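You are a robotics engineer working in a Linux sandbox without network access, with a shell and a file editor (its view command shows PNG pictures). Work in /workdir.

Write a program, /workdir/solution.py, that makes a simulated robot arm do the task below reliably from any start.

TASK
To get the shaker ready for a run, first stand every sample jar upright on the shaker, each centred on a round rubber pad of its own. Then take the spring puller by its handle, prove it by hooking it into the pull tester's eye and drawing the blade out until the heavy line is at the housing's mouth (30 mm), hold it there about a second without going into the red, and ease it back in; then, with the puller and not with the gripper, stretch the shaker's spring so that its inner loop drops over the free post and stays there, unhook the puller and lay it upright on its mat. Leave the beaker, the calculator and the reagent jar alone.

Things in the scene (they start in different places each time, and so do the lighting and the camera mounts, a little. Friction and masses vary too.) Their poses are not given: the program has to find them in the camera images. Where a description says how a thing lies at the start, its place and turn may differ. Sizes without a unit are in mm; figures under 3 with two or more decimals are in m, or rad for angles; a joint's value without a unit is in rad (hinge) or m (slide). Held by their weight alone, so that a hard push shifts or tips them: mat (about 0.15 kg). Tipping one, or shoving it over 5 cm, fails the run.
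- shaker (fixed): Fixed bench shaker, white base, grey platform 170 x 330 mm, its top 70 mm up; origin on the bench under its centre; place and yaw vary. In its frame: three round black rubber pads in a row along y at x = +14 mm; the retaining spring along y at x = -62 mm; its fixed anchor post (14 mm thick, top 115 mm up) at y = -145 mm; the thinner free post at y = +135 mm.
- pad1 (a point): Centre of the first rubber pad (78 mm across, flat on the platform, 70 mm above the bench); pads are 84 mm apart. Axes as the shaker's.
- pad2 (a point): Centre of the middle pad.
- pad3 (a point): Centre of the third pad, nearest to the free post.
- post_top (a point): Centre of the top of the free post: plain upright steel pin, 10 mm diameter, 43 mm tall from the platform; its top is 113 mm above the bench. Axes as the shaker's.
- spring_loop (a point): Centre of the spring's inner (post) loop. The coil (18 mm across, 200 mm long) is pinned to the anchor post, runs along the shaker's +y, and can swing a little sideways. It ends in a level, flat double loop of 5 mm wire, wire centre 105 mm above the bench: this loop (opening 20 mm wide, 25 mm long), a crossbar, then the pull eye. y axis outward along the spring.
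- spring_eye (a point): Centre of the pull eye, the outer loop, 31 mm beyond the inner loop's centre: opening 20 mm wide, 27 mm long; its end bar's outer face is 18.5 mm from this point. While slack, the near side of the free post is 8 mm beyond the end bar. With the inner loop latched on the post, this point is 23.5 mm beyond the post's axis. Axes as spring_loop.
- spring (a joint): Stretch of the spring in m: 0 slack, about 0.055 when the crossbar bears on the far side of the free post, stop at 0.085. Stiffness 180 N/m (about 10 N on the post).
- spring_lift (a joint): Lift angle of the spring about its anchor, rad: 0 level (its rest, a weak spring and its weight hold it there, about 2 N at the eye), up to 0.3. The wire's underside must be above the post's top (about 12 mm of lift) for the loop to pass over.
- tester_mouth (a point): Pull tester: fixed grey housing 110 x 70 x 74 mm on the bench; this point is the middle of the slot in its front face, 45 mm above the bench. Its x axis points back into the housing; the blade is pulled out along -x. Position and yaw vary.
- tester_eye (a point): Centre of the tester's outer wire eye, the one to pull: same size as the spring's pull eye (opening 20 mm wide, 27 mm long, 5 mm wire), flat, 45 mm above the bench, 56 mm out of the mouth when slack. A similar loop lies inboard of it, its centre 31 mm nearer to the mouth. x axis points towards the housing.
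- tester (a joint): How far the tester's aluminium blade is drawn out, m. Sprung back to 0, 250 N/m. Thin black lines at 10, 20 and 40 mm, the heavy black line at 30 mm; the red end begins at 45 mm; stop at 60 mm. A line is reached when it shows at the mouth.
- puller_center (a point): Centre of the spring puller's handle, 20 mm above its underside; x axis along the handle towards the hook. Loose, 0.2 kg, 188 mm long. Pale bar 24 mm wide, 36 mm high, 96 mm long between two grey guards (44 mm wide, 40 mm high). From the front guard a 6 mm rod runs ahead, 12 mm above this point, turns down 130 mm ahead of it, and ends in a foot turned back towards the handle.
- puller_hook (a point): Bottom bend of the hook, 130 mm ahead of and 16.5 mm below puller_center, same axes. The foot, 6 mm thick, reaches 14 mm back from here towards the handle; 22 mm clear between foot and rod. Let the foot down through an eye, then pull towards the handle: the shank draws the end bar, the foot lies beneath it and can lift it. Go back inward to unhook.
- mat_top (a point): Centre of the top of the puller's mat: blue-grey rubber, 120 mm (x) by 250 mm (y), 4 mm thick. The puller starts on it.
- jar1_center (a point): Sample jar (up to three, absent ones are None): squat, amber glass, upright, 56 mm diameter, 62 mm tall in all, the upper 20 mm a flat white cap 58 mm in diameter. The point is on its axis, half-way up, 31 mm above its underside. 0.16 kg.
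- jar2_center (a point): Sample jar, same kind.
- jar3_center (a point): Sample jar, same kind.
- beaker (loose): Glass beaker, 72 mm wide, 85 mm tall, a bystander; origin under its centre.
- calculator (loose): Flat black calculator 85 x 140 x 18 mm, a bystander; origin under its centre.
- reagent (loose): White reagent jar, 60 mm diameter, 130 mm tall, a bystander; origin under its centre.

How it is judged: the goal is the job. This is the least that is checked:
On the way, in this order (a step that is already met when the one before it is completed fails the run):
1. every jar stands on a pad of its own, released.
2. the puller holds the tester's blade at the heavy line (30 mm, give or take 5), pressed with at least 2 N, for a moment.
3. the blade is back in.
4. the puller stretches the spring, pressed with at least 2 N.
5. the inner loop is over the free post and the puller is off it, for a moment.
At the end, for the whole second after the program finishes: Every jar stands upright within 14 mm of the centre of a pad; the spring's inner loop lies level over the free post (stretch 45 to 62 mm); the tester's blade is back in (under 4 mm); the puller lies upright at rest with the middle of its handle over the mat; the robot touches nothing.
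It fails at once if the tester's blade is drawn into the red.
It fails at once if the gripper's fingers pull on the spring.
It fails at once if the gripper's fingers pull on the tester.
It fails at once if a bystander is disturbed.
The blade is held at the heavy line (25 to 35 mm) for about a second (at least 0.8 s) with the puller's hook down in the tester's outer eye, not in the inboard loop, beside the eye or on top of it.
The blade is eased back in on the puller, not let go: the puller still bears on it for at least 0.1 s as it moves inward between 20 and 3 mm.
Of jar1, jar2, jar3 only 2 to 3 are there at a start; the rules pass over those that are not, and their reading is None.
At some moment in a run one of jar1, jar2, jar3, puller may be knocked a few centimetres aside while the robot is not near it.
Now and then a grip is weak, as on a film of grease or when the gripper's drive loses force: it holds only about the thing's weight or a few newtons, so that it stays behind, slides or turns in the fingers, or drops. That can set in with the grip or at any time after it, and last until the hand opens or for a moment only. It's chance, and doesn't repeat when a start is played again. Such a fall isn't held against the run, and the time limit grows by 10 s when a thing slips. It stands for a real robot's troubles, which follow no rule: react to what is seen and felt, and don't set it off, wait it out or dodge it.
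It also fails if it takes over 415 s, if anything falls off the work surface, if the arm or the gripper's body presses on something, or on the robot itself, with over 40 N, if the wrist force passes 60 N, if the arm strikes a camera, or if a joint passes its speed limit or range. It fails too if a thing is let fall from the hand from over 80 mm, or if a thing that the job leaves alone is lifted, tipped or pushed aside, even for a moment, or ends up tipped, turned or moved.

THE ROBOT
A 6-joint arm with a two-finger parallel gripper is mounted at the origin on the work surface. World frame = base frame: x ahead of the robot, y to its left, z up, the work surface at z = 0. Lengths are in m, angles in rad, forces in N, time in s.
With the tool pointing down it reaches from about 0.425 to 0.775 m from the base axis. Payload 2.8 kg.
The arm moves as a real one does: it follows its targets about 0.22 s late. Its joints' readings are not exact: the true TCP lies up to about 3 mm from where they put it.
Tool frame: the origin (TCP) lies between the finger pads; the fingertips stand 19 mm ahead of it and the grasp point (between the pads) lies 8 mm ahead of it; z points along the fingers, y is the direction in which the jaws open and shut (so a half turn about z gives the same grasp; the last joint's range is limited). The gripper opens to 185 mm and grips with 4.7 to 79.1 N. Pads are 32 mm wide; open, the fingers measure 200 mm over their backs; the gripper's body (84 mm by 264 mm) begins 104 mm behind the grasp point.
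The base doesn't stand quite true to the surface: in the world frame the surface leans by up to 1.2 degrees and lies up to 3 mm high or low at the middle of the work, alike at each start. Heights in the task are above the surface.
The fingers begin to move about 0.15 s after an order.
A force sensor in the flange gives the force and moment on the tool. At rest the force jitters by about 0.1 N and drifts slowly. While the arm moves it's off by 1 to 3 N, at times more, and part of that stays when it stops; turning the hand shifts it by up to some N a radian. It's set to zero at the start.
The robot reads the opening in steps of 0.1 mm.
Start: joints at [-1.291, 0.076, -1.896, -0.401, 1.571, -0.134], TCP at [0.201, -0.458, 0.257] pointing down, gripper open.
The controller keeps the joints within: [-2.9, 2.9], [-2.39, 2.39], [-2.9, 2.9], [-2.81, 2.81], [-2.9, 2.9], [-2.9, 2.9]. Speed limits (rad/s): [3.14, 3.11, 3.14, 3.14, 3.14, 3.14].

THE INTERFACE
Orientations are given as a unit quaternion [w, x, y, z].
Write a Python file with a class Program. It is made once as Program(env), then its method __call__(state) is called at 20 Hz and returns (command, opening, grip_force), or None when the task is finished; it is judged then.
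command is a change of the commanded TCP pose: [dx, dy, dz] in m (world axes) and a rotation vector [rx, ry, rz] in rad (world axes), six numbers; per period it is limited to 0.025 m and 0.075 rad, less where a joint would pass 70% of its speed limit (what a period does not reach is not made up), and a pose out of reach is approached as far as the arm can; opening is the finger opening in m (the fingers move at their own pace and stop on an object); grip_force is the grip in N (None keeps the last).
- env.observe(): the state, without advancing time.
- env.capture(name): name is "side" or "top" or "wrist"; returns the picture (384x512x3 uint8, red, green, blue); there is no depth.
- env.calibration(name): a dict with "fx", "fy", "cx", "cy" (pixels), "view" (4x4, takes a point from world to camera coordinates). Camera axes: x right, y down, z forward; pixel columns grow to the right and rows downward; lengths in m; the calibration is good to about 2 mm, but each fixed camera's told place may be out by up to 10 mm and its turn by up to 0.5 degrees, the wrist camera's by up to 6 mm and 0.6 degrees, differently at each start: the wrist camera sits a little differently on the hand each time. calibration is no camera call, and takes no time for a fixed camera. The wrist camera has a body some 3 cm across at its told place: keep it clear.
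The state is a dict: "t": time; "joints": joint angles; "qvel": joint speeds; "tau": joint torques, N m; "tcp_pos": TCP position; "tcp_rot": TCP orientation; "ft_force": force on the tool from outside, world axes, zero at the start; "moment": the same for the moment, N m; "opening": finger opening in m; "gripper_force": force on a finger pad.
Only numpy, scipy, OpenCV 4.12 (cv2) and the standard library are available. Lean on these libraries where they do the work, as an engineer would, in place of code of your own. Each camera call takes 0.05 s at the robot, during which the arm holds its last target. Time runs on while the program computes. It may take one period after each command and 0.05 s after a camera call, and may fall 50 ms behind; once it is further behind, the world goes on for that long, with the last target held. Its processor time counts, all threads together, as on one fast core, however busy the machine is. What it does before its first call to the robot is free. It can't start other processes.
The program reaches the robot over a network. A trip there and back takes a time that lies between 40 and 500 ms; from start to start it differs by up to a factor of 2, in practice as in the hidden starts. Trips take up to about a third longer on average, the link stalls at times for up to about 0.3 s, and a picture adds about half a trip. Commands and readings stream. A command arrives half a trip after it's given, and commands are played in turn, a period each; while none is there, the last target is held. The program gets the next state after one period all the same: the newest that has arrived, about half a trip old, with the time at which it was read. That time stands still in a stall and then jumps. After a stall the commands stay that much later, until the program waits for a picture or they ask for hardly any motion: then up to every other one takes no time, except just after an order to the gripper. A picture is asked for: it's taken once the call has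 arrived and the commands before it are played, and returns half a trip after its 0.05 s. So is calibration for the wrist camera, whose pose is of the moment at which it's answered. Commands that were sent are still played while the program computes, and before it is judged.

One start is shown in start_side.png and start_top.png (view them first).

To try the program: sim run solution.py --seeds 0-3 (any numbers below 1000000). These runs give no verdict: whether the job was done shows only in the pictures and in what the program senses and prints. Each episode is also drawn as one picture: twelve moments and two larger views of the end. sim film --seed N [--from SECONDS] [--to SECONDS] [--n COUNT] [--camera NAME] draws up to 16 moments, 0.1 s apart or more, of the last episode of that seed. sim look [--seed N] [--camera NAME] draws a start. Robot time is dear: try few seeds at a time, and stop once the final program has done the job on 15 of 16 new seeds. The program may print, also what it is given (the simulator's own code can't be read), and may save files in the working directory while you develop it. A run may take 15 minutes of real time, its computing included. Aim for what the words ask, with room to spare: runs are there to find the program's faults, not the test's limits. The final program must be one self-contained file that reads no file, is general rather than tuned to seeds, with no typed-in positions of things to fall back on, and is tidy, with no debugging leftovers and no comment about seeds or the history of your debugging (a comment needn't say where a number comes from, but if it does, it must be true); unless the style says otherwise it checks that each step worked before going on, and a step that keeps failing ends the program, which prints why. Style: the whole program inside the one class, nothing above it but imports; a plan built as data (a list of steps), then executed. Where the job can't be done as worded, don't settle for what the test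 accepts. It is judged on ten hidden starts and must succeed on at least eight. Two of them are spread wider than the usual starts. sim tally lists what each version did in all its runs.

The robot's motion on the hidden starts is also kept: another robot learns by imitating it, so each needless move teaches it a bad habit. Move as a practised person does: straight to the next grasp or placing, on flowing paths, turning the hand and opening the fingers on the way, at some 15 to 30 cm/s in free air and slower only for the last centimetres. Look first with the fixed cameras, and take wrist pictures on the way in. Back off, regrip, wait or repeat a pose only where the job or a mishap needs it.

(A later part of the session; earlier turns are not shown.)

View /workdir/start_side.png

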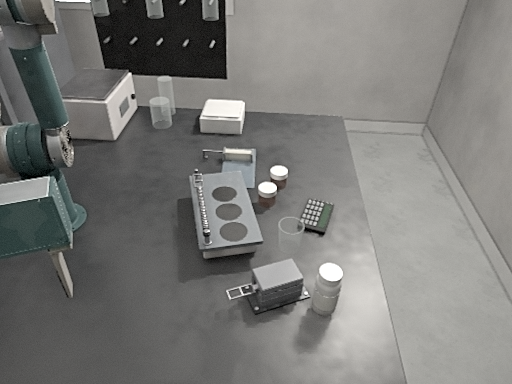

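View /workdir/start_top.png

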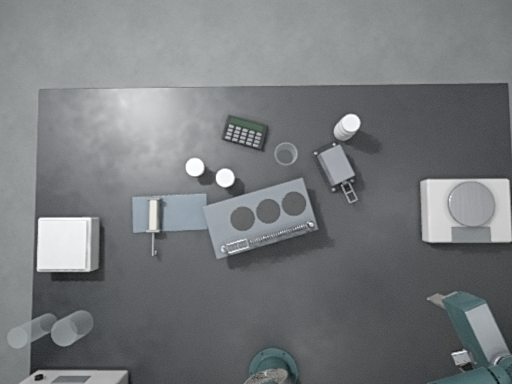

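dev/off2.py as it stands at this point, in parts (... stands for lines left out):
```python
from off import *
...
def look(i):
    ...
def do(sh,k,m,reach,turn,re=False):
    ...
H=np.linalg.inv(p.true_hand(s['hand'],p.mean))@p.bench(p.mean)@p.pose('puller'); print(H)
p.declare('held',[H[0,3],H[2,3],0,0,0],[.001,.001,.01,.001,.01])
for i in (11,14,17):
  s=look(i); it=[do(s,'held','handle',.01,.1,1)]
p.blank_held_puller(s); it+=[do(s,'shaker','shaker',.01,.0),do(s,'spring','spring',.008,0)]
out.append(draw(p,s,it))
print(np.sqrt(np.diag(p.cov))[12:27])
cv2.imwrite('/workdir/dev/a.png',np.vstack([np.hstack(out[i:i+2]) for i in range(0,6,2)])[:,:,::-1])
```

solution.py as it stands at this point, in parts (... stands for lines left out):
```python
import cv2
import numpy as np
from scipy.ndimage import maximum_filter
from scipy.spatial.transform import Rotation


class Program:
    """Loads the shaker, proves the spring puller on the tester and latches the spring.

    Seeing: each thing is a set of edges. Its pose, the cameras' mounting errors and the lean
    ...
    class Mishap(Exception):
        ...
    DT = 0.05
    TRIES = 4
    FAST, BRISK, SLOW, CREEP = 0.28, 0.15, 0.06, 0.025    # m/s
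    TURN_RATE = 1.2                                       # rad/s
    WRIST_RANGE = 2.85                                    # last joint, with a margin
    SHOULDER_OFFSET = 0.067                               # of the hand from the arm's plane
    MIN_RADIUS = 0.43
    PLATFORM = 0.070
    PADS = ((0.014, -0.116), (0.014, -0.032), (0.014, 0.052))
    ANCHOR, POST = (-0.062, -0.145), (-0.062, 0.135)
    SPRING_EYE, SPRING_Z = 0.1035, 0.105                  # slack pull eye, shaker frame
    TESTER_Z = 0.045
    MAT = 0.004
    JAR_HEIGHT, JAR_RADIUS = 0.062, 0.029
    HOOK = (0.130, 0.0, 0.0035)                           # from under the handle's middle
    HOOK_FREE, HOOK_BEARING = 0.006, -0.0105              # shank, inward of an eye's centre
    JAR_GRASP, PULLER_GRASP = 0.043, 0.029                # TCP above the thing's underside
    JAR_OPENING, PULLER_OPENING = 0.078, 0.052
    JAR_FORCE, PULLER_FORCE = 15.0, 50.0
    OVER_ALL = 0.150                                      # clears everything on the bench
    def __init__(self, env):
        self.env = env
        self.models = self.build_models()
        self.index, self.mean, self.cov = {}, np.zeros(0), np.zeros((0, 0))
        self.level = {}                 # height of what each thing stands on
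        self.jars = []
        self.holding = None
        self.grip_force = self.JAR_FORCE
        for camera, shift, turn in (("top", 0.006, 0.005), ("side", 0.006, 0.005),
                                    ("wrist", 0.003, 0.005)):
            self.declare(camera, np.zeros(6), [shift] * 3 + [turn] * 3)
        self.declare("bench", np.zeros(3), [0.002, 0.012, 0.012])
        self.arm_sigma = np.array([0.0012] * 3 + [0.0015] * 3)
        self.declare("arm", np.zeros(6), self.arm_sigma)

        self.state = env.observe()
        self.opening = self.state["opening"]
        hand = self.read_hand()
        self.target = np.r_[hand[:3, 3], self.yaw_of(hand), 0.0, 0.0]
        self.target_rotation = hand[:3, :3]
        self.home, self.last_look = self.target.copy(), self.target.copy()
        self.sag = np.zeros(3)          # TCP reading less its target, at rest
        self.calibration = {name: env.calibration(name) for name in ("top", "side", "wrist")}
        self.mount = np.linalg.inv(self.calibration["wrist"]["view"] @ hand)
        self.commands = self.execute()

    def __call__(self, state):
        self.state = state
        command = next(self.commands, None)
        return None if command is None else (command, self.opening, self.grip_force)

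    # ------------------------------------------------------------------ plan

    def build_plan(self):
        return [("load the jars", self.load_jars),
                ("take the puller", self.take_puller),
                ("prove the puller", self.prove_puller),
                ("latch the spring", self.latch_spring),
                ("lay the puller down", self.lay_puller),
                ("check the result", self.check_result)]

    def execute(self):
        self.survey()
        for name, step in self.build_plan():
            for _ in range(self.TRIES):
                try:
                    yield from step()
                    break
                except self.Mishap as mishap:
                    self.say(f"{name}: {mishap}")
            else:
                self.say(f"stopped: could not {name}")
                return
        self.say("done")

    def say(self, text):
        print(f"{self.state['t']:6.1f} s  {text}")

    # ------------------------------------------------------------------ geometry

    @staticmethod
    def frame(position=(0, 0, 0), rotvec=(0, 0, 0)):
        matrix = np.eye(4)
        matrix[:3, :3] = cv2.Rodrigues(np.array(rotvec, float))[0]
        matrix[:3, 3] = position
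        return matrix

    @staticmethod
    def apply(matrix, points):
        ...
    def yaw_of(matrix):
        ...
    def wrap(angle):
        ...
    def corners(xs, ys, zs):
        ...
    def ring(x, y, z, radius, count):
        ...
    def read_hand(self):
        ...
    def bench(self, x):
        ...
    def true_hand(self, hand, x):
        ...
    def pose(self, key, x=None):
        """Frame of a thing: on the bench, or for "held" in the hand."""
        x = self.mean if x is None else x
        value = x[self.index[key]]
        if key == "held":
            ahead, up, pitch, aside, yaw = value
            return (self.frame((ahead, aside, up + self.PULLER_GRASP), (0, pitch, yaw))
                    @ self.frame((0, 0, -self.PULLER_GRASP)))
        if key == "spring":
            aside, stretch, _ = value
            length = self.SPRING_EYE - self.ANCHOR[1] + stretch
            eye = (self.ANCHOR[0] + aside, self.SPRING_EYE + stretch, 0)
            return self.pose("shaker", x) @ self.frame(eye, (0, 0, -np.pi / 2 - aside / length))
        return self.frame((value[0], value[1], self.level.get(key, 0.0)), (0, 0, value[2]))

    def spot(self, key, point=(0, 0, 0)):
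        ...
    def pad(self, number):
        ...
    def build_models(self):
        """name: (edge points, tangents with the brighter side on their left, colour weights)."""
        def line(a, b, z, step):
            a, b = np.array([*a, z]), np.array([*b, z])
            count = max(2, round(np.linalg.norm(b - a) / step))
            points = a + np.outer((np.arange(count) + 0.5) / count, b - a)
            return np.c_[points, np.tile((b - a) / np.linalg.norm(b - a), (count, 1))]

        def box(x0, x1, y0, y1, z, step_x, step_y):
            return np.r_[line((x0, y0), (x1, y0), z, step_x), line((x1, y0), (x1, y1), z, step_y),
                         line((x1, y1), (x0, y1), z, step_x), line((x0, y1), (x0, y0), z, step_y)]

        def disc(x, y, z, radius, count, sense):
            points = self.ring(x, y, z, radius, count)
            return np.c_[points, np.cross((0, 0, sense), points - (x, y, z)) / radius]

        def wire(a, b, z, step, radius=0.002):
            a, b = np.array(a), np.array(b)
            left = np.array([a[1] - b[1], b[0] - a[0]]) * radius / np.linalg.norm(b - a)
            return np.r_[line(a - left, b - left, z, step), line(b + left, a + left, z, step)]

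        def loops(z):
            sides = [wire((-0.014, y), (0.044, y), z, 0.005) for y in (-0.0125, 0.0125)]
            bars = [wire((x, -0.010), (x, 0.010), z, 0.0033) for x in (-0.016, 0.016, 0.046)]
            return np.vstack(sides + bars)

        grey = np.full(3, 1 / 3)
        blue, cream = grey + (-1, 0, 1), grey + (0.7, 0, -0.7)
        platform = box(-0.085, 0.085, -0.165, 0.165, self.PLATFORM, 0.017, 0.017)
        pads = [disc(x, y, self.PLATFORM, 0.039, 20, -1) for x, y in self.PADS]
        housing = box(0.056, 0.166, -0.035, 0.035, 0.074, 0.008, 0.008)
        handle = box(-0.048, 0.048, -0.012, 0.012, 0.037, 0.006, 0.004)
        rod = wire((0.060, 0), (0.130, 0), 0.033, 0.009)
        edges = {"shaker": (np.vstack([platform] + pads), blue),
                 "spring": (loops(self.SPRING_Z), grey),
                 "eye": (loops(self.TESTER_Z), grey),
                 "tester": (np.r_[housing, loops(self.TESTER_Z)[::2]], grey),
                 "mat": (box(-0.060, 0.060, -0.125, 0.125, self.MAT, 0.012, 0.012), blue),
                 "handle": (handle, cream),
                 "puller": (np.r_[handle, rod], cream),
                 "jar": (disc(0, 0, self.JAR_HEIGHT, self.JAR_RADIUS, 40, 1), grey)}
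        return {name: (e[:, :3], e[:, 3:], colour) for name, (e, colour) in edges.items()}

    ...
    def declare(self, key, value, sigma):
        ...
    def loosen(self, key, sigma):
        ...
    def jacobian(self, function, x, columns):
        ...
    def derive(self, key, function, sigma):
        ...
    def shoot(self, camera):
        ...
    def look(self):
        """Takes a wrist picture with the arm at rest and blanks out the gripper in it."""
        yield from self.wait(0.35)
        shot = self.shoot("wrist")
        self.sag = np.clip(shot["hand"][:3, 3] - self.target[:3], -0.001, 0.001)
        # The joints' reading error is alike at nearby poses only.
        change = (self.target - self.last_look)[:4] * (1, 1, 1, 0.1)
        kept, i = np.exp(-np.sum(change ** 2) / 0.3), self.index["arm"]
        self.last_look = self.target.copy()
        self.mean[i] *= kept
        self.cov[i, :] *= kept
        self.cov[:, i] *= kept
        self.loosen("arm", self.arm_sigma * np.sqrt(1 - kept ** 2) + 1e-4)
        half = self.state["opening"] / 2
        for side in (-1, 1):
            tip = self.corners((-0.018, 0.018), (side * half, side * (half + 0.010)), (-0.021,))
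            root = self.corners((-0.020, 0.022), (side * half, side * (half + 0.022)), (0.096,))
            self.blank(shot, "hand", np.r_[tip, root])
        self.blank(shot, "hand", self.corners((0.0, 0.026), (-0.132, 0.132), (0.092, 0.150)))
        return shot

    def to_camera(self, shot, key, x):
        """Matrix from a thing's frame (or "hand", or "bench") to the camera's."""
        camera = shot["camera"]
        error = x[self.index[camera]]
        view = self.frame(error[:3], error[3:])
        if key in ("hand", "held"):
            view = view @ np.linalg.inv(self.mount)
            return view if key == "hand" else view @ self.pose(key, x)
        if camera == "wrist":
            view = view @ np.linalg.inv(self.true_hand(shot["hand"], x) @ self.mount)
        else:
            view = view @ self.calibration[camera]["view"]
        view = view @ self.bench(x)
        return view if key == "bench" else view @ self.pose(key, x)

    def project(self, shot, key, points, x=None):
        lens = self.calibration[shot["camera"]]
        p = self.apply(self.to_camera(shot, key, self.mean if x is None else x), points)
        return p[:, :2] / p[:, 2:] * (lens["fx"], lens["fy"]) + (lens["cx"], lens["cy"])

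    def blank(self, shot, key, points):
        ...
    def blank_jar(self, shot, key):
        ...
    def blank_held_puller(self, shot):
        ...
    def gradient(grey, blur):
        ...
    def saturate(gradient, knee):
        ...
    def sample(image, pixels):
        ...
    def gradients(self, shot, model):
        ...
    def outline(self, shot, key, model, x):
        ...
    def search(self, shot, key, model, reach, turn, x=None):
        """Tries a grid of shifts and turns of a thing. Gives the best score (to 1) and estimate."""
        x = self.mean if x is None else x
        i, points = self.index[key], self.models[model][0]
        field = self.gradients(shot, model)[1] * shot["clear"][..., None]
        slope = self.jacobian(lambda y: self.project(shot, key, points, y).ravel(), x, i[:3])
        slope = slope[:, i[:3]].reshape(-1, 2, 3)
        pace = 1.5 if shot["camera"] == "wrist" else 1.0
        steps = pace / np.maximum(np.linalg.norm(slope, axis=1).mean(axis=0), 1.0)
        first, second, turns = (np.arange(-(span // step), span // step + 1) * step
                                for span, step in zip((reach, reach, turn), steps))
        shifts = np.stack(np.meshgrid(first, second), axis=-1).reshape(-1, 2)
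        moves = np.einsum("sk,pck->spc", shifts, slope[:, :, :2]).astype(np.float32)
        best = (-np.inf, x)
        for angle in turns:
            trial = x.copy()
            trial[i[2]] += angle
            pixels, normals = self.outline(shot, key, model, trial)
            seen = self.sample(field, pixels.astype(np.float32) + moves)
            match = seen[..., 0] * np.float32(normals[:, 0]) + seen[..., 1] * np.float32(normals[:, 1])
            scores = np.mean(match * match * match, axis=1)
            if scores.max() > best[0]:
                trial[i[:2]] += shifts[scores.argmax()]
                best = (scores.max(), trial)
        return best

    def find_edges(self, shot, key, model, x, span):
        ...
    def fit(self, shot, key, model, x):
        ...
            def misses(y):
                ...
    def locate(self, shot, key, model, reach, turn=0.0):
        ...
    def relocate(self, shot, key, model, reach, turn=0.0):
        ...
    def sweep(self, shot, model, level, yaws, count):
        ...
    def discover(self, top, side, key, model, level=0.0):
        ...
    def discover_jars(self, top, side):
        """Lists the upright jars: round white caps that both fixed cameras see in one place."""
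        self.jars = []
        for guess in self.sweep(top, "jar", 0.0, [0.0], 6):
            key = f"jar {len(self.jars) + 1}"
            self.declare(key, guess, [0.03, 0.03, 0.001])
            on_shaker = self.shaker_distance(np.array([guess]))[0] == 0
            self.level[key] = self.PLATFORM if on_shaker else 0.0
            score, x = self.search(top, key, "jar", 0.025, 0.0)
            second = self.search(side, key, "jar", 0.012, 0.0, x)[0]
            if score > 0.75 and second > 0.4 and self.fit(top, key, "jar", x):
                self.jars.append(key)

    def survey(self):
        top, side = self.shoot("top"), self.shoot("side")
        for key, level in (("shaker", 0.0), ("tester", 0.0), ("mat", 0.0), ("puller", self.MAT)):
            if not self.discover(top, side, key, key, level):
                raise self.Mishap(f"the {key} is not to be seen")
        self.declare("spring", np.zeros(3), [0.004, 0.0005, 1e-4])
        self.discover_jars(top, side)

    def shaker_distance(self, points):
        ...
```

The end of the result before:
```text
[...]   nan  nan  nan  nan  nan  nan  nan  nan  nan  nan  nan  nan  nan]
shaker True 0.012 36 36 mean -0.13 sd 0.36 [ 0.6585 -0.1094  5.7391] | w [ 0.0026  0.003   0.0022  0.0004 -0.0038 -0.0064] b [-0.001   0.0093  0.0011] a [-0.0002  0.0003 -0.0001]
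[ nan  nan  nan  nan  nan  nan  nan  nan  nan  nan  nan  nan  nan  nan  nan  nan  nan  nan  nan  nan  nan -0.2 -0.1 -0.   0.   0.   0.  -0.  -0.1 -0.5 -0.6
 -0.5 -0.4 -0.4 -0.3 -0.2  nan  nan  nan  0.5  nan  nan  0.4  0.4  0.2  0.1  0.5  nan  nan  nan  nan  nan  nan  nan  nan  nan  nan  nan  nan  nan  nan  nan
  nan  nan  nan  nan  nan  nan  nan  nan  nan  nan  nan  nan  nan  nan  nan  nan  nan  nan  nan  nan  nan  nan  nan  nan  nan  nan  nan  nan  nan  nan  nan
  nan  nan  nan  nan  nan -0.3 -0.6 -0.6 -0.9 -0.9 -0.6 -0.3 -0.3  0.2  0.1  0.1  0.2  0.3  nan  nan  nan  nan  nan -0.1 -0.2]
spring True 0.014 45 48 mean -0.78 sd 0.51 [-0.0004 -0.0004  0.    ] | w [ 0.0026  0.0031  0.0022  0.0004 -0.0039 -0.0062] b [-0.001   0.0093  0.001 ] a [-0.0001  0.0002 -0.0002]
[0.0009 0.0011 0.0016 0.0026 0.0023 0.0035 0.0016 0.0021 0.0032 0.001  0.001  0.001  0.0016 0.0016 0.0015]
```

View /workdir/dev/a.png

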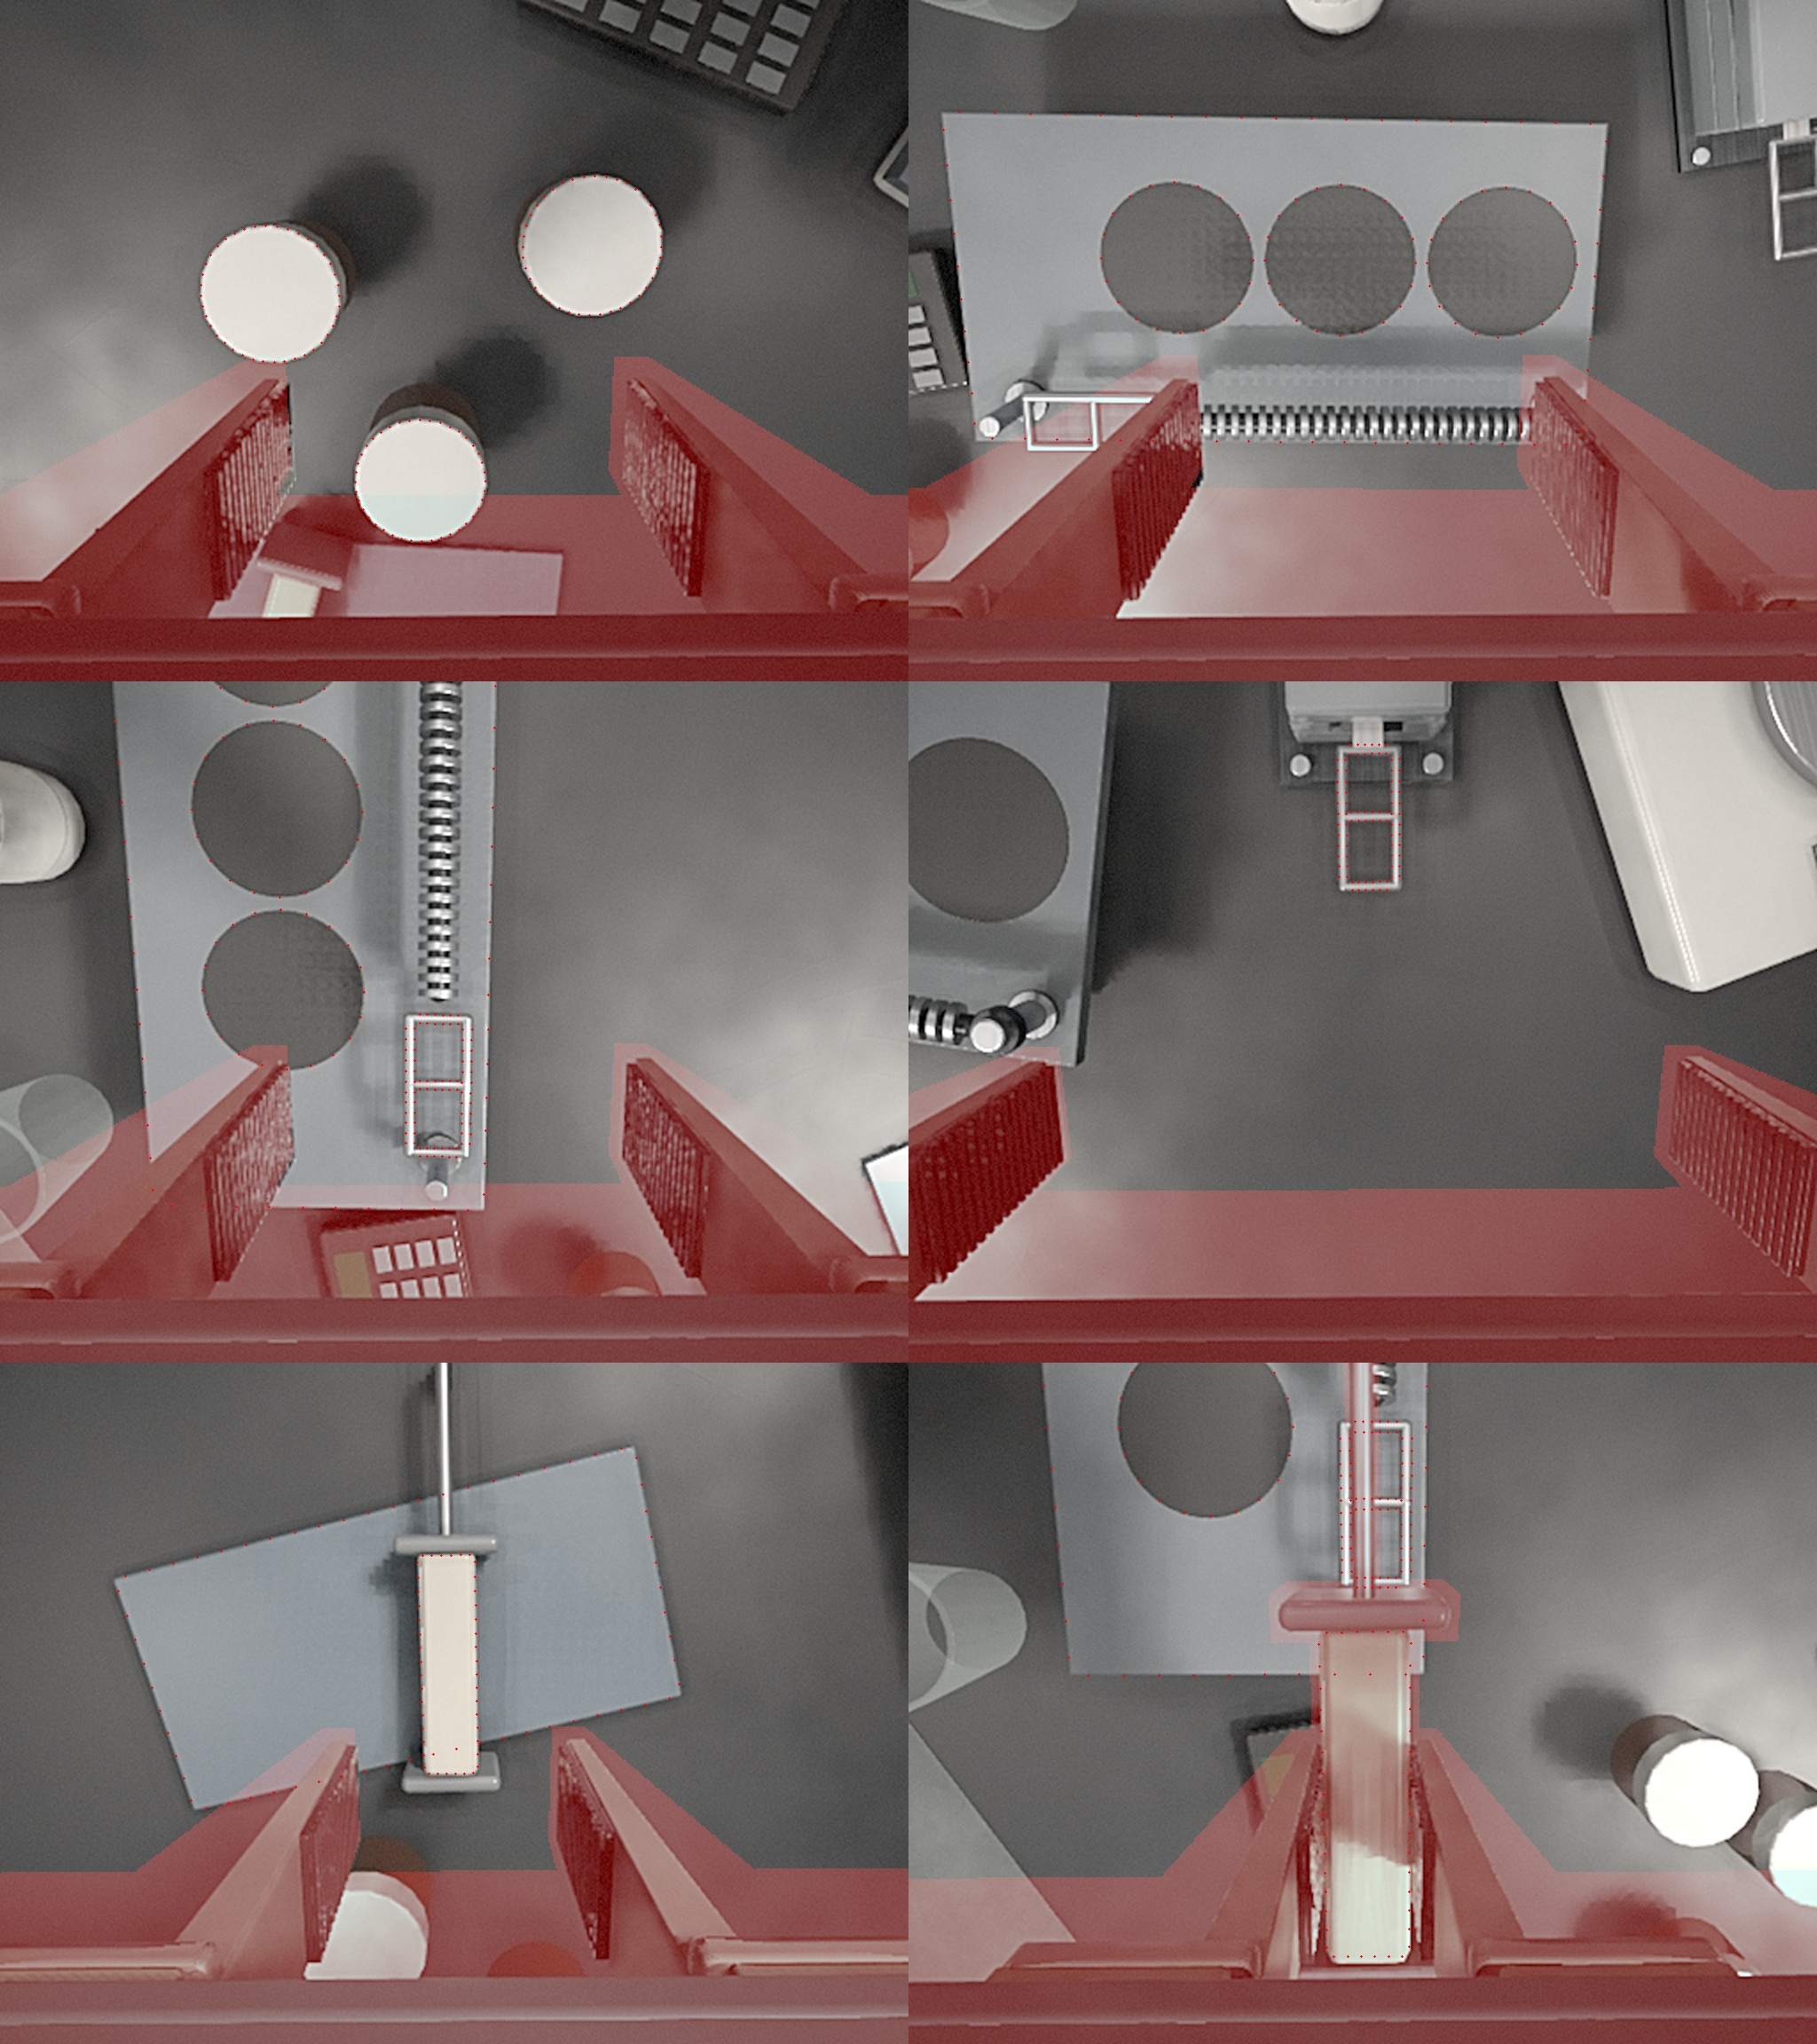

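```bash
cd /workdir; python3 - <<'E'
s=open('solution.py').read()
def rep(a,b):
    global s
    assert s.count(a)==1,(a,s.count(a)); s=s.replace(a,b)
rep("from scipy.ndimage import maximum_filter\n","from scipy.signal import lfilter\n")
rep("self.declare(camera, np.zeros(6), [shift] * 3 + [turn] * 3)","""# shift, turn, error of the focal length, radial distortion
            self.declare(camera, np.zeros(8), [shift] * 3 + [turn] * 3 + [0.002, 0.01])""")
rep("view = self.frame(error[:3], error[3:])","view = self.frame(error[:3], error[3:6])")
rep("""        p = self.apply(self.to_camera(shot, key, self.mean if x is None else x), points)
        return p[:, :2] / p[:, 2:] * (lens["fx"], lens["fy"]) + (lens["cx"], lens["cy"])
""","""        x = self.mean if x is None else x
        zoom, bulge = x[self.index[shot["camera"]][6:]]
        seen = self.apply(self.to_camera(shot, key, x), points)
        rays = seen[:, :2] / seen[:, 2:]
        rays *= 1 + zoom + bulge * np.minimum(np.sum(rays ** 2, axis=1, keepdims=True), 1)
        return rays * (lens["fx"], lens["fy"]) + (lens["cx"], lens["cy"])
""")
rep("self.corners((0.0, 0.026), (-0.132, 0.132), (0.092, 0.150))","self.corners((-0.040, 0.008), (-0.132, 0.132), (0.096,))")
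rep("""            tip = self.corners((-0.018, 0.018), (side * half, side * (half + 0.010)), (-0.021,))
            root = self.corners((-0.020, 0.022), (side * half, side * (half + 0.022)), (0.096,))
""","""            inner = side * (half + 0.002)
            tip = self.corners((-0.017, 0.017), (inner, side * (half + 0.009)), (-0.020,))
            root = self.corners((-0.017, 0.017), (inner, side * (half + 0.020)), (0.096,))
""")
rep("radius=0.002)","radius=0.0016)")
rep("0.037, 0.006, 0.004)","0.037, 0.006, 0.0024)")
rep("grey + (0.7, 0, -0.7)","grey / 2 + (1.2, 0, -1.2)")
rep("""        return self.frame((value[0], value[1], self.level.get(key, 0.0)), (0, 0, value[2]))
""","""        pose = self.frame((value[0], value[1], self.level.get(key, 0.0)), (0, 0, value[2]))
        return pose @ self.frame(rotvec=(0, self.puller_pitch, 0)) if key == "puller" else pose
""")
rep("        self.jars = []\n        self.holding = None\n","""        self.puller_pitch = 0.0         # as it lies, if it overhangs the mat
        self.jars = []
        self.holding = None
        self.grip_marks = None          # where the handle's ends showed when it was gripped
""")
a=s.index("    def build_plan"); b=s.index("    def say")
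s=s[:a]+'''    def build_plan(self):
        """The job as a list of (what, step, arguments). The farthest pad is filled first."""
        self.jar_count = len(self.jars)
        self.pads = range(len(self.PADS) - self.jar_count, len(self.PADS))
        return [*((f"fill pad {pad + 1}", self.fill_pad, (pad,)) for pad in self.pads),
                ("check the jars", self.check_jars, ()),
                ("take the puller", self.take_puller, ()),
                ("prove the puller", self.prove_puller, ()),
                ("latch the spring", self.latch_spring, ()),
                ("lay the puller down", self.lay_puller, ()),
                ("check the result", self.check_result, ())]

    def execute(self):
        if not (yield from self.attempt("survey the bench", self.survey, ())):
            return
        for what, step, arguments in self.build_plan():
            if not (yield from self.attempt(what, step, arguments)):
                return
        self.say("done")

    def attempt(self, what, step, arguments):
        for _ in range(self.TRIES):
            try:
                yield from step(*arguments)
                return True
            except self.Mishap as mishap:
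                self.say(f"{what}: {mishap}")
        self.say(f"stopped: could not {what}")
        return False

'''+s[b:]
a=s.index("    def survey(self)")
s=s[:a]+'''    # ------------------------------------------------------------------ motion

    def station(self, point, heading, carried=(0, 0, 0)):
        """Arm target that brings a point of the hand frame to a point over the bench.

        A target is (x, y, z, heading, lean about x, lean about y), in the robot's own frame.
        """
        bench, error = self.bench(self.mean), self.mean[self.index["arm"]]
        tcp = np.asarray(point) - self.apply(self.frame(rotvec=(0, 0, heading)), carried)
        position = self.apply(bench, tcp) - error[:3] - self.sag
        base = (np.arctan2(position[1], position[0])
                - np.arcsin(self.SHOULDER_OFFSET / np.hypot(*position[:2])))
        heading = base + np.clip(self.wrap(heading - base), -self.WRIST_RANGE, self.WRIST_RANGE)
        return np.r_[position, heading, self.mean[self.index["bench"]][1:]]

    def here(self):
        """Where over the bench the TCP has been sent."""
        true = self.target[:3] + self.sag + self.mean[self.index["arm"]][:3]
        return self.apply(np.linalg.inv(self.bench(self.mean)), true)

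    def raised(self, height):
        """The present target, taken straight up to a height of the TCP if it is lower."""
        return self.target + np.r_[self.bench(self.mean)[:3, 2] * max(height - self.here()[2], 0),
                                   np.zeros(3)]

    def move(self, *legs, blend=0.6):
        """Follows (target, speed) legs, rounding the start, corners and end over blend seconds."""
        start, steps = self.target, [np.zeros((1, 6))]
        for end, speed in legs:
            length = np.linalg.norm((end - start)[:3])
            duration = max(length / speed, np.linalg.norm((end - start)[3:]) / self.TURN_RATE)
            line = np.linspace(start, end, int(np.ceil(duration / self.DT)) + 1)
            if length > 0.2:    # swing round the base rather than cut across it
                radius = np.linalg.norm(line[:, :2], axis=1, keepdims=True)
                line[:, :2] *= np.maximum(min(self.MIN_RADIUS, radius[0], radius[-1]) / radius, 1)
            steps.append(np.diff(line, axis=0))
            start = end
        window = np.hanning(round(blend / self.DT) + 1)[1:-1]
        window /= window.sum()
        steps = np.vstack(steps + [np.zeros((len(window) - 1, 6))])[1:]
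        for step in lfilter(window, 1, steps, axis=0):
            if self.lost_hold():
                for share in (0.85, 0.65, 0.4, 0.2, 0.05):
                    yield self.advance(step * share)
                self.check_hold()
            yield self.advance(step)

    def advance(self, step):
        self.target = self.target + step
        rotation = (self.frame(rotvec=(*self.target[4:], 0))
                    @ self.frame(rotvec=(0, 0, self.target[3])))[:3, :3]
        turn = Rotation.from_matrix(rotation @ self.target_rotation.T).as_rotvec()
        self.target_rotation = rotation
        return np.r_[step[:3], turn]

    def wait(self, seconds):
        for _ in range(round(seconds / self.DT)):
            yield np.zeros(6)

    def wait_for(self, condition, seconds=2.5):
        for _ in range(round(seconds / self.DT)):
            if condition():
                return
            yield np.zeros(6)

    def arrived(self):
        return np.linalg.norm(self.state["tcp_pos"] - self.sag - self.target[:3]) < 0.002

    # ------------------------------------------------------------------ gripping

    def width(self):
        return 0.024 if self.holding == "puller" else 2 * self.JAR_RADIUS

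    def lost_hold(self):
        return self.holding is not None and self.state["opening"] < self.width() - 0.008

    def check_hold(self):
        if self.lost_hold():
            key, self.holding = self.holding, None
            self.opening = self.PULLER_OPENING if key == "puller" else self.JAR_OPENING
            raise self.Mishap(f"{key} has left the fingers")

    def confirm_grip(self, key):
        """Waits for the closing fingers to stop, and checks that they have the thing."""
        self.holding = key
        yield from self.wait_for(lambda: self.state["gripper_force"] > 0.5 * self.grip_force
                                 or self.state["opening"] < self.width() + 0.001)
        if abs(self.state["opening"] - self.width()) > 0.005:
            yield from self.release()
            raise self.Mishap(f"the fingers have not closed on {key} properly")

    def release(self):
        self.opening = self.PULLER_OPENING if self.holding == "puller" else self.JAR_OPENING
        self.holding = None
        yield from self.wait(0.3)

    # ------------------------------------------------------------------ surveys

    def survey(self):
        yield from self.wait(self.DT)
        top, side = self.shoot("top"), self.shoot("side")
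        for key, level in (("shaker", 0.0), ("tester", 0.0), ("mat", 0.0), ("puller", self.MAT)):
            if not self.discover(top, side, key, key, level):
                raise self.Mishap(f"the {key} is not to be seen")
        self.declare("spring", np.zeros(3), [0.004, 0.0005, 1e-4])
        self.discover_jars(top, side)
        if not 2 <= len(self.jars) <= len(self.PADS):
            raise self.Mishap(f"{len(self.jars)} jars seen")

    def stand_aside(self):
        """Takes the arm out of the fixed cameras' view, and gives their pictures."""
        aside = self.home.copy()
        if self.target[1] > 0:
            aside[[1, 3]] *= -1
        yield from self.move((self.raised(0.20), self.BRISK), (aside, self.FAST))
        yield from self.wait(0.2)
        return self.shoot("top"), self.shoot("side")

    def recount_jars(self):
        self.discover_jars(*(yield from self.stand_aside()))

    def refind_puller(self):
        top, side = yield from self.stand_aside()
        if not self.discover(top, side, "puller", "puller"):
            raise self.Mishap("the puller is not to be seen")

    # ------------------------------------------------------------------ jars

    def shaker_distance(self, points):
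        local = self.apply(np.linalg.inv(self.pose("shaker")), points)[:, :2]
        return np.linalg.norm(np.maximum(np.abs(local) - (0.085, 0.165), 0), axis=1)

    def pad_under(self, jar):
        for pad in range(len(self.PADS)):
            if np.linalg.norm(self.spot(jar) - self.pad(pad)) < 0.009:
                return pad
        return None

    def obstacles(self, but):
        """Rows of (x, y, top, radius) for what stands up from the bench and the platform."""
        rows = [np.r_[self.spot(jar, (0, 0, self.JAR_HEIGHT)), self.JAR_RADIUS]
                for jar in self.jars if jar != but]
        rows += [np.r_[self.spot("shaker", (*point, 0.115)), 0.015]
                 for point in np.linspace(self.ANCHOR, self.POST, 15)]
        rows += [np.r_[self.spot("puller", (x, 0, 0.040)), 0.022 if x < 0.06 else 0.005]
                 for x in np.arange(-0.05, 0.14, 0.02)]
        return np.array(rows)

    def jar_heading(self, jar):
        """The heading nearest to that used on the pads which leaves the fingers room."""
        centre, others = self.spot(jar), self.obstacles(jar)
        others = others[others[:, 2] > centre[2] + 0.015]
        half = self.JAR_OPENING / 2
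        fingers = self.corners((-0.016, 0, 0.016), (-half - 0.011, -half, half, half + 0.011), (0,))
        best = (-np.inf, 0.0)
        for turn in np.radians(np.arange(-90, 90, 5)):
            heading = self.yaw_of(self.pose("shaker")) + np.pi / 2 + turn
            points = self.apply(self.frame(centre, (0, 0, heading)), fingers)
            room = np.min(np.linalg.norm(points[:, None, :2] - others[:, :2], axis=2) - others[:, 3])
            if centre[2] < self.PLATFORM / 2:
                room = min(room, self.shaker_distance(points).min())
            reach = abs(self.wrap(heading - np.arctan2(centre[1], centre[0])))
            if reach < self.WRIST_RANGE - 0.3:
                best = max(best, (min(room, 0.016) - 0.003 * abs(turn), heading))
        return best[1]

    def carry_height(self, jar, goal):
        """Height of a jar's underside that clears what lies on its way."""
        way, others = np.linspace(self.spot(jar), goal, 30), self.obstacles(jar)
        gap = np.linalg.norm(way[:, None, :2] - others[:, :2], axis=2).min(axis=0) - others[:, 3]
        beyond = np.linalg.norm(others[:, :2] - goal[:2], axis=1) - others[:, 3] < gap + 0.003
        tops = others[(gap < self.JAR_RADIUS + 0.025) & ~beyond, 2]
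        return max(self.PLATFORM + 0.030, tops.max(initial=0) + 0.022)

    def see_jars(self, shot, jar):
        """Updates the jars in a wrist picture, looking wider for the wanted one if it has moved."""
        near = [key for key in self.jars if np.linalg.norm(self.spot(key) - self.spot(jar)) < 0.13]
        missing = []
        for key in near:
            if self.relocate(shot, key, "jar", 0.014):
                self.blank(shot, key, self.ring(0, 0, self.JAR_HEIGHT, self.JAR_RADIUS + 0.002, 16))
            else:
                missing.append(key)
        return jar not in missing or self.relocate(shot, jar, "jar", 0.075)

    def take_jar(self, jar):
        self.opening = self.JAR_OPENING
        above = self.spot(jar, (0, 0, max(0.160 - self.level[jar], 0.120)))
        yield from self.move((self.raised(0.175), self.BRISK),
                             (self.station(above, self.jar_heading(jar)), self.FAST))
        if not self.see_jars((yield from self.look()), jar):
            yield from self.recount_jars()
            raise self.Mishap(f"{jar} was not where it had been")
        heading = self.jar_heading(jar)
        yield from self.move((self.station(self.spot(jar, (0, 0, 0.100)), heading), self.BRISK),
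                             (self.station(self.spot(jar, (0, 0, 0.060)), heading), self.BRISK),
                             (self.station(self.spot(jar, (0, 0, self.JAR_GRASP)), heading), self.SLOW),
                             blend=0.45)
        self.opening, self.grip_force = 0.0, self.JAR_FORCE
        yield from self.confirm_grip(jar)

    def fill_pad(self, pad):
        if len(self.jars) != self.jar_count:
            yield from self.recount_jars()
        if any(self.pad_under(jar) == pad for jar in self.jars):
            return
        loose = [jar for jar in self.jars if self.pad_under(jar) not in self.pads]
        if not loose:
            raise self.Mishap("no upright jar is left")
        jar = min(loose, key=lambda key: np.linalg.norm(self.spot(key) - self.pad(pad)))
        yield from self.take_jar(jar)

        def over_pad(height):
            return self.station(self.pad(pad) + (0, 0, height + self.JAR_GRASP),
                                self.yaw_of(self.pose("shaker")) + np.pi / 2)

        height = self.carry_height(jar, self.pad(pad))
        legs = [(self.raised(height + self.JAR_GRASP), self.BRISK),
                (over_pad(height - self.PLATFORM), self.FAST)]
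        if pad == self.pads[0]:
            yield from self.move(*legs, (over_pad(0.028), self.BRISK))
            shot, legs = (yield from self.look()), []
            self.blank(shot, "hand", np.vstack([self.ring(0, 0, z, self.JAR_RADIUS + 0.006, 16)
                                                for z in (-0.045, 0.020)]))
            self.locate(shot, "shaker", "shaker", 0.012, 0.02)
        yield from self.move(*legs, (over_pad(0.020), self.BRISK), (over_pad(0.001), self.SLOW),
                             blend=0.5)
        self.check_hold()
        yield from self.release()
        self.level[jar] = self.PLATFORM
        self.declare(jar, (*self.pad(pad)[:2], 0), [0.003, 0.003, 0.001])

    def jars_in_place(self, top):
        return len(self.jars) == self.jar_count and all(
            self.relocate(top, jar, "jar", 0.012) and self.pad_under(jar) is not None
            for jar in self.jars)

    def mend_jars(self):
        yield from self.recount_jars()
        for pad in self.pads:
            yield from self.fill_pad(pad)

    def check_jars(self):
        """Checks the pads from above the puller, where the arm does not hide them."""
        yield from self.go_over_puller()
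        if not self.jars_in_place(self.shoot("top")):
            yield from self.mend_jars()
            raise self.Mishap("a jar was off its pad")

    # ------------------------------------------------------------------ puller

    def go_over_puller(self):
        self.opening = self.PULLER_OPENING if self.here()[2] > 0.15 else self.opening
        above = self.station(self.spot("puller", (0, 0, 0.145)), self.yaw_of(self.pose("puller")))
        if np.abs(above - self.target)[:4].max() > 0.015:
            yield from self.move((self.raised(0.175), self.BRISK), (above, self.FAST))

    def rest_puller(self):
        """Works out the puller's height and pitch from what is under its guards, bar and foot."""
        xs = np.r_[-0.053, np.linspace(-0.046, 0.046, 24), 0.053, 0.123]
        undersides = np.r_[0, np.full(24, 0.002), 0, 0.0005]
        points = self.spot("puller", np.outer(xs, (1, 0, 0)))
        on_mat = np.all(np.abs(self.apply(np.linalg.inv(self.pose("mat")), points)[:, :2])
                        < (0.062, 0.127), axis=1)
        needed = np.where(self.shaker_distance(points) == 0, self.PLATFORM, on_mat * self.MAT) - undersides
        rests = [(needed[i] - xs[i] * (needed[j] - needed[i]) / (xs[j] - xs[i]),
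                  (needed[i] - needed[j]) / (xs[j] - xs[i]))
                 for i in np.flatnonzero(xs < 0) for j in np.flatnonzero(xs > 0)]
        self.level["puller"], self.puller_pitch = max(rests)

    def handle_marks(self, shot):
        """How far, in pixels, the front and rear ends of the held handle are from the estimate."""
        points = self.models["handle"][0]
        edges, normals, found, _ = self.find_edges(shot, "held", "handle", self.mean, 6)
        miss = np.sum((self.project(shot, "held", points) - edges) * normals, axis=1)
        ends = [found & np.isclose(points[:, 0], x) for x in (0.048, -0.048)]
        return np.array([np.median(miss[end]) if end.sum() >= 4 else np.nan for end in ends])

    def puller_slipped(self, shot):
        change = np.abs(self.handle_marks(shot) - self.grip_marks)
        return not change[0] < 2.0 or change[1] > 2.5

    def take_puller(self):
        if self.holding == "puller":
            return
        yield from self.go_over_puller()
        self.opening = self.PULLER_OPENING
        shot = yield from self.look()
        self.relocate(shot, "mat", "mat", 0.010, 0.03)
        if not self.relocate(shot, "puller", "puller", 0.06, 0.6):
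            yield from self.refind_puller()
            raise self.Mishap("the puller was not where it had been")
        self.rest_puller()
        self.relocate(shot, "puller", "handle", 0.003, 0.02)

        def over_handle(height):
            return self.station(self.spot("puller") + (0, 0, height), self.yaw_of(self.pose("puller")))

        yield from self.move((over_handle(0.085), self.BRISK), (over_handle(0.050), self.BRISK),
                             (over_handle(self.PULLER_GRASP), self.SLOW), blend=0.45)
        self.opening, self.grip_force = 0.0, self.PULLER_FORCE
        yield from self.wait(0.15)
        shot = yield from self.look()
        yield from self.confirm_grip("puller")

        def in_hand(x):
            """The jaws centre and align the handle; the rest stays as it lay."""
            pose = np.linalg.inv(self.true_hand(shot["hand"], x)) @ self.bench(x) @ self.pose("puller", x)
            return np.array([pose[0, 3], pose[2, 3], -pose[2, 0], 0, 0])

        self.derive("held", in_hand, [0.002, 0.0003, 0.002, 0.0003, 0.003])
        seen = self.locate(shot, "held", "handle", 0.003)
        self.grip_marks = self.handle_marks(shot)
        if not seen or np.isnan(self.grip_marks[0]):
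            yield from self.release()
            raise self.Mishap("the handle does not sit in the fingers as it should")

    def hook_at(self, eye, inward, height, aside=0.0):
        """Arm target that puts the hook's bend at a place in an eye's frame, pointing inward."""
        return self.station(self.apply(eye, (inward, aside, height)), self.yaw_of(eye),
                            self.spot("held", self.HOOK))

    def view_eye(self, key, height):
        """Brings the puller over an eye, a little past and beside it so as not to hide it."""
        eye = self.pose(key)
        side = np.sign(self.apply(np.linalg.inv(eye), self.here())[1])
        view = self.hook_at(eye, 0.050, height + 0.080, 0.025 * side)
        legs = [(view, self.FAST)]
        if np.linalg.norm((view - self.target)[:2]) > 0.15:
            cruise = self.OVER_ALL + self.PULLER_GRASP + 0.010
            up = self.raised(cruise)
            late = up + 0.85 * (view - up)
            late[2] = max(late[2], up[2])
            legs = [(up, self.BRISK), (late, self.FAST)] + legs
        yield from self.move(*legs)
        shot = yield from self.look()
        self.check_hold()
        return shot, self.state["ft_force"]

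    def tension(self, eye, unloaded):
        return (self.state["ft_force"] - unloaded) @ eye[:3, 0]

    def set_puller_down(self, point, heading, *legs):
        """Lowers the puller with a light grip, so that the surface may straighten it."""
        def over(height):
            return self.station(point + (0, 0, height + self.PULLER_GRASP), heading)

        travel = max(self.here()[2] - self.PULLER_GRASP - point[2], 0.06)
        self.grip_force = self.JAR_FORCE
        yield from self.move(*legs, (over(travel), self.FAST), (over(0.025), self.BRISK),
                             (over(0.001), self.SLOW))
        self.check_hold()
        yield from self.release()
        self.level["puller"], self.puller_pitch = point[2], 0.0
        self.declare("puller", (*point[:2], heading), [0.005, 0.005, 0.03])

    def lay_on_mat(self, *legs):
        mat = self.pose("mat")
        heading = self.yaw_of(mat) + np.pi / 2
        heading -= np.pi * np.round((heading - self.target[3]) / np.pi)
        point = mat[:3, 3] + (-0.030 * np.cos(heading), -0.030 * np.sin(heading), self.MAT)
        yield from self.set_puller_down(point, heading, *legs)

    def follow_slip(self, shot):
        """Finds how the puller now sits in the fingers."""
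        self.check_hold()
        self.relocate(shot, "held", "puller", 0.035, 0.6)

    def prove_puller(self):
        yield from self.take_puller()
        shot, unloaded = yield from self.view_eye("tester", self.TESTER_Z)

        def regrip(*legs):
            yield from self.set_puller_down(self.spot("tester", (-0.180, 0, 0)),
                                            self.yaw_of(self.pose("tester")), *legs)

        if self.puller_slipped(shot):
            yield from regrip()
            raise self.Mishap("the puller had slipped in the fingers")
        self.blank_held_puller(shot)
        if not self.relocate(shot, "tester", "eye", 0.014, 0.06):
            raise self.Mishap("the tester's eye is not to be seen")
        eye, wire = self.pose("tester"), self.TESTER_Z
        hooked = wire - 0.013
        yield from self.move((self.hook_at(eye, self.HOOK_FREE, wire + 0.025), self.BRISK),
                             (self.hook_at(eye, self.HOOK_FREE, hooked), 0.045),
                             (self.hook_at(eye, self.HOOK_BEARING - 0.030, hooked), 0.045), blend=0.4)
        since = self.state["t"]
        shot = yield from self.look()
        pull, slipped = self.tension(eye, unloaded), self.puller_slipped(shot)
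        if slipped:
            self.follow_slip(shot)
        else:
            yield from self.wait(1.1 - (self.state["t"] - since))
        yield from self.move((self.hook_at(eye, self.HOOK_BEARING, hooked), self.CREEP),
                             (self.hook_at(eye, self.HOOK_FREE, hooked), 0.04), blend=0.4)
        yield from self.move((self.hook_at(eye, self.HOOK_FREE, wire + 0.020), self.SLOW), blend=0.4)
        if slipped:
            yield from regrip()
            raise self.Mishap("the puller slipped under the pull")
        if pull < 4.0:
            raise self.Mishap(f"the pull was only {pull:.1f} N")

    def latch_spring(self):
        yield from self.take_puller()
        shot, unloaded = yield from self.view_eye("spring", self.SPRING_Z)
        if self.puller_slipped(shot):
            yield from self.lay_on_mat()
            raise self.Mishap("the puller had slipped in the fingers")
        self.blank_held_puller(shot)
        for jar in self.jars:
            self.blank_jar(shot, jar)
        self.locate(shot, "shaker", "shaker", 0.005)
        self.declare("spring", np.zeros(3), [0.005, 0.001, 1e-4])
        if not self.locate(shot, "spring", "spring", 0.012):
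            raise self.Mishap("the spring's eye is not to be seen")
        eye, wire = self.pose("spring"), self.SPRING_Z
        line = self.pose("shaker") @ self.frame((self.ANCHOR[0], self.SPRING_EYE, 0), (0, 0, -np.pi / 2))
        hooked, lifted, stretch, latched = wire - 0.0115, wire + 0.021, 0.062, 0.055
        drawn = self.HOOK_BEARING - stretch
        # The foot goes under the end bar only so far that it stays clear of the post.
        yield from self.move((self.hook_at(eye, self.HOOK_FREE, wire + 0.030), self.BRISK),
                             (self.hook_at(eye, self.HOOK_FREE, hooked), 0.045),
                             (self.hook_at(eye, -0.007, hooked), 0.035),
                             (self.hook_at(eye, -0.008, lifted), 0.05),
                             (self.hook_at(line, drawn, lifted), self.SLOW), blend=0.35)
        shot = yield from self.look()
        pull, slipped = self.tension(line, unloaded), self.puller_slipped(shot)
        if slipped or pull < 6.0:
            if slipped:
                self.follow_slip(shot)
            yield from self.move((self.hook_at(line, -0.008, lifted), 0.04),
                                 (self.hook_at(line, -0.007, hooked), 0.04),
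                                 (self.hook_at(line, self.HOOK_FREE, hooked), 0.035),
                                 (self.hook_at(line, self.HOOK_FREE, wire + 0.040), self.SLOW), blend=0.35)
            if slipped:
                yield from self.lay_on_mat()
            raise self.Mishap(f"the spring was not stretched ({pull:.1f} N)")
        yield from self.move((self.hook_at(line, drawn, hooked), 0.045),
                             (self.hook_at(line, self.HOOK_FREE - latched, hooked), 0.03), blend=0.35)
        yield from self.wait_for(self.arrived)
        pull = self.tension(line, unloaded)
        if pull > 4.0:
            yield from self.move((self.hook_at(line, self.HOOK_BEARING - 0.040, lifted), 0.04),
                                 (self.hook_at(line, -0.008, lifted), 0.04),
                                 (self.hook_at(line, -0.007, hooked), 0.04),
                                 (self.hook_at(line, self.HOOK_FREE, hooked), 0.035),
                                 (self.hook_at(line, self.HOOK_FREE, wire + 0.040), self.SLOW), blend=0.35)
            raise self.Mishap(f"the post has not taken the spring's pull ({pull:.1f} N)")

    def lay_puller(self):
        yield from self.take_puller()
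        yield from self.lay_on_mat((self.raised(self.SPRING_Z + 0.035), self.SLOW),
                                   (self.raised(self.OVER_ALL + 0.025), self.BRISK))

    def check_result(self):
        yield from self.move((self.raised(0.150), self.BRISK))
        shot, top = (yield from self.look()), self.shoot("top")
        self.relocate(shot, "mat", "mat", 0.010, 0.03)
        upright = self.relocate(shot, "puller", "puller", 0.03, 0.2)
        middle = self.apply(np.linalg.inv(self.pose("mat")), self.spot("puller"))
        if not upright or np.any(np.abs(middle[:2]) > (0.050, 0.115)):
            yield from self.lay_puller()
            raise self.Mishap("the puller was not on its mat")
        if not self.jars_in_place(top):
            yield from self.mend_jars()
            yield from self.go_over_puller()
            raise self.Mishap("a jar was off its pad")
'''
open('solution.py','w').write(s)
E
cat > dev/mk.py <<'E'
# builds a recording version of the solution
s=open('/workdir/solution.py').read()
s+='''
import pickle,os,time
_P=Program
class Program(_P):
    def __init__(s,env):
        s.L=[];s.S=[];s.n=len([f for f in os.listdir('/workdir/dev/runs') if f.endswith('.id')])
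        s.tag=str(int(time.time()*1000)%10**8)
        print('tag',s.tag); super().__init__(env)
    def __call__(s,st):
        try: r=super().__call__(st)
        except Exception:
            s.dump(); raise
        s.L.append((st,s.target.copy(),s.opening,s.grip_force,s.holding))
        if r is None or len(s.L)%400==0: s.dump()
        if r is None: print('   wrist',s.mean[s.index['wrist']].round(4),'bench',s.mean[s.index['bench']].round(4),'jars',[(1000*(s.spot(j)-s.pad(s.pad_under(j) or 0)))[:2].round(1) for j in s.jars])
        return r
    def dump(s): pickle.dump((s.L,s.S,s.calibration,s.mount),open(f'/workdir/dev/runs/{s.tag}.pkl','wb'))
    def shoot(s,c):
        r=super().shoot(c); s.S.append(dict(camera=c,image=r['image'].astype('u1'),hand=r['hand'],st=s.state,target=s.target.copy(),mean=s.mean.copy(),index=dict(s.index),level=dict(s.level),fits=[])); return r
    def fit(s,shot,key,model,x):
        ok=super().fit(shot,key,model,x)
        rec=[q for q in s.S if q['camera']==shot['camera']][-1]
        rec['fits'].append((key,ok,s.project(shot,key,s.models[model][0],s.mean if ok else x)))
        if not ok: print(f'   {s.state["t"]:.1f} nofit',shot['camera'],key,model)
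        return ok
    def handle_marks(s,shot):
        r=super().handle_marks(shot); print(f'   {s.state["t"]:.1f} marks',r.round(2),s.mean[s.index['held']].round(4)); return r
    def tension(s,e,u):
        r=super().tension(e,u); print(f'   {s.state["t"]:.1f} tension',((s.state['ft_force']-u)@e[:3,:3]).round(1)); return r
'''
open('/workdir/dev/rec.py','w').write(s)
E
cat > dev/show.py <<'E'
import sys,pickle,cv2,numpy as np
L,S,*_=pickle.load(open(f'/workdir/dev/runs/{sys.argv[1]}.pkl','rb'))
a,b=(float(sys.argv[2]),float(sys.argv[3])) if len(sys.argv)>2 else (2,1e9)
ims=[]
for s in S:
    if not a<=s['st']['t']<=b: continue
    im=s['image'].copy()
    for k,ok,P in s['fits']:
        for u in P: 
            u=u.round().astype(int)
            if 0<=u[0]<511 and 0<=u[1]<383: im[u[1]:u[1]+1,u[0]:u[0]+2]=(0,255,0) if ok else (255,0,0)
    cv2.putText(im,'%.1f'%s['st']['t'],(5,20),0,.7,(255,255,0),2); ims.append(im)
ims+=[ims[0]*0]*(-len(ims)%4)
cv2.imwrite('/workdir/dev/a.png',np.vstack([np.hstack(ims[i:i+4]) for i in range(0,len(ims),4)])[:,:,::-1])
E
mkdir -p dev/runs; python3 dev/mk.py; time sim run dev/rec.py --seeds 1
```

```text
seed 1: stopped at 51.99 s: the force at the wrist passed 60 N (51.99 s, 1.29 s of it while the program computed)
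  peaks (forces smoothed over 0.04 s; joint_speed as a share of its limit): {'wrist_N': 74.74, 'joint_speed': 0.46}
  printed:
    tag 22700361
      21.8 s  fill pad 2: jar 3 has left the fingers
       42.3 nofit top jar 1 jar
seed 1 drawn, picture: /workdir/pics/film_14_1.png
1 run

real	0m59.247s
user	0m0.036s
sys	0m0.005s
```

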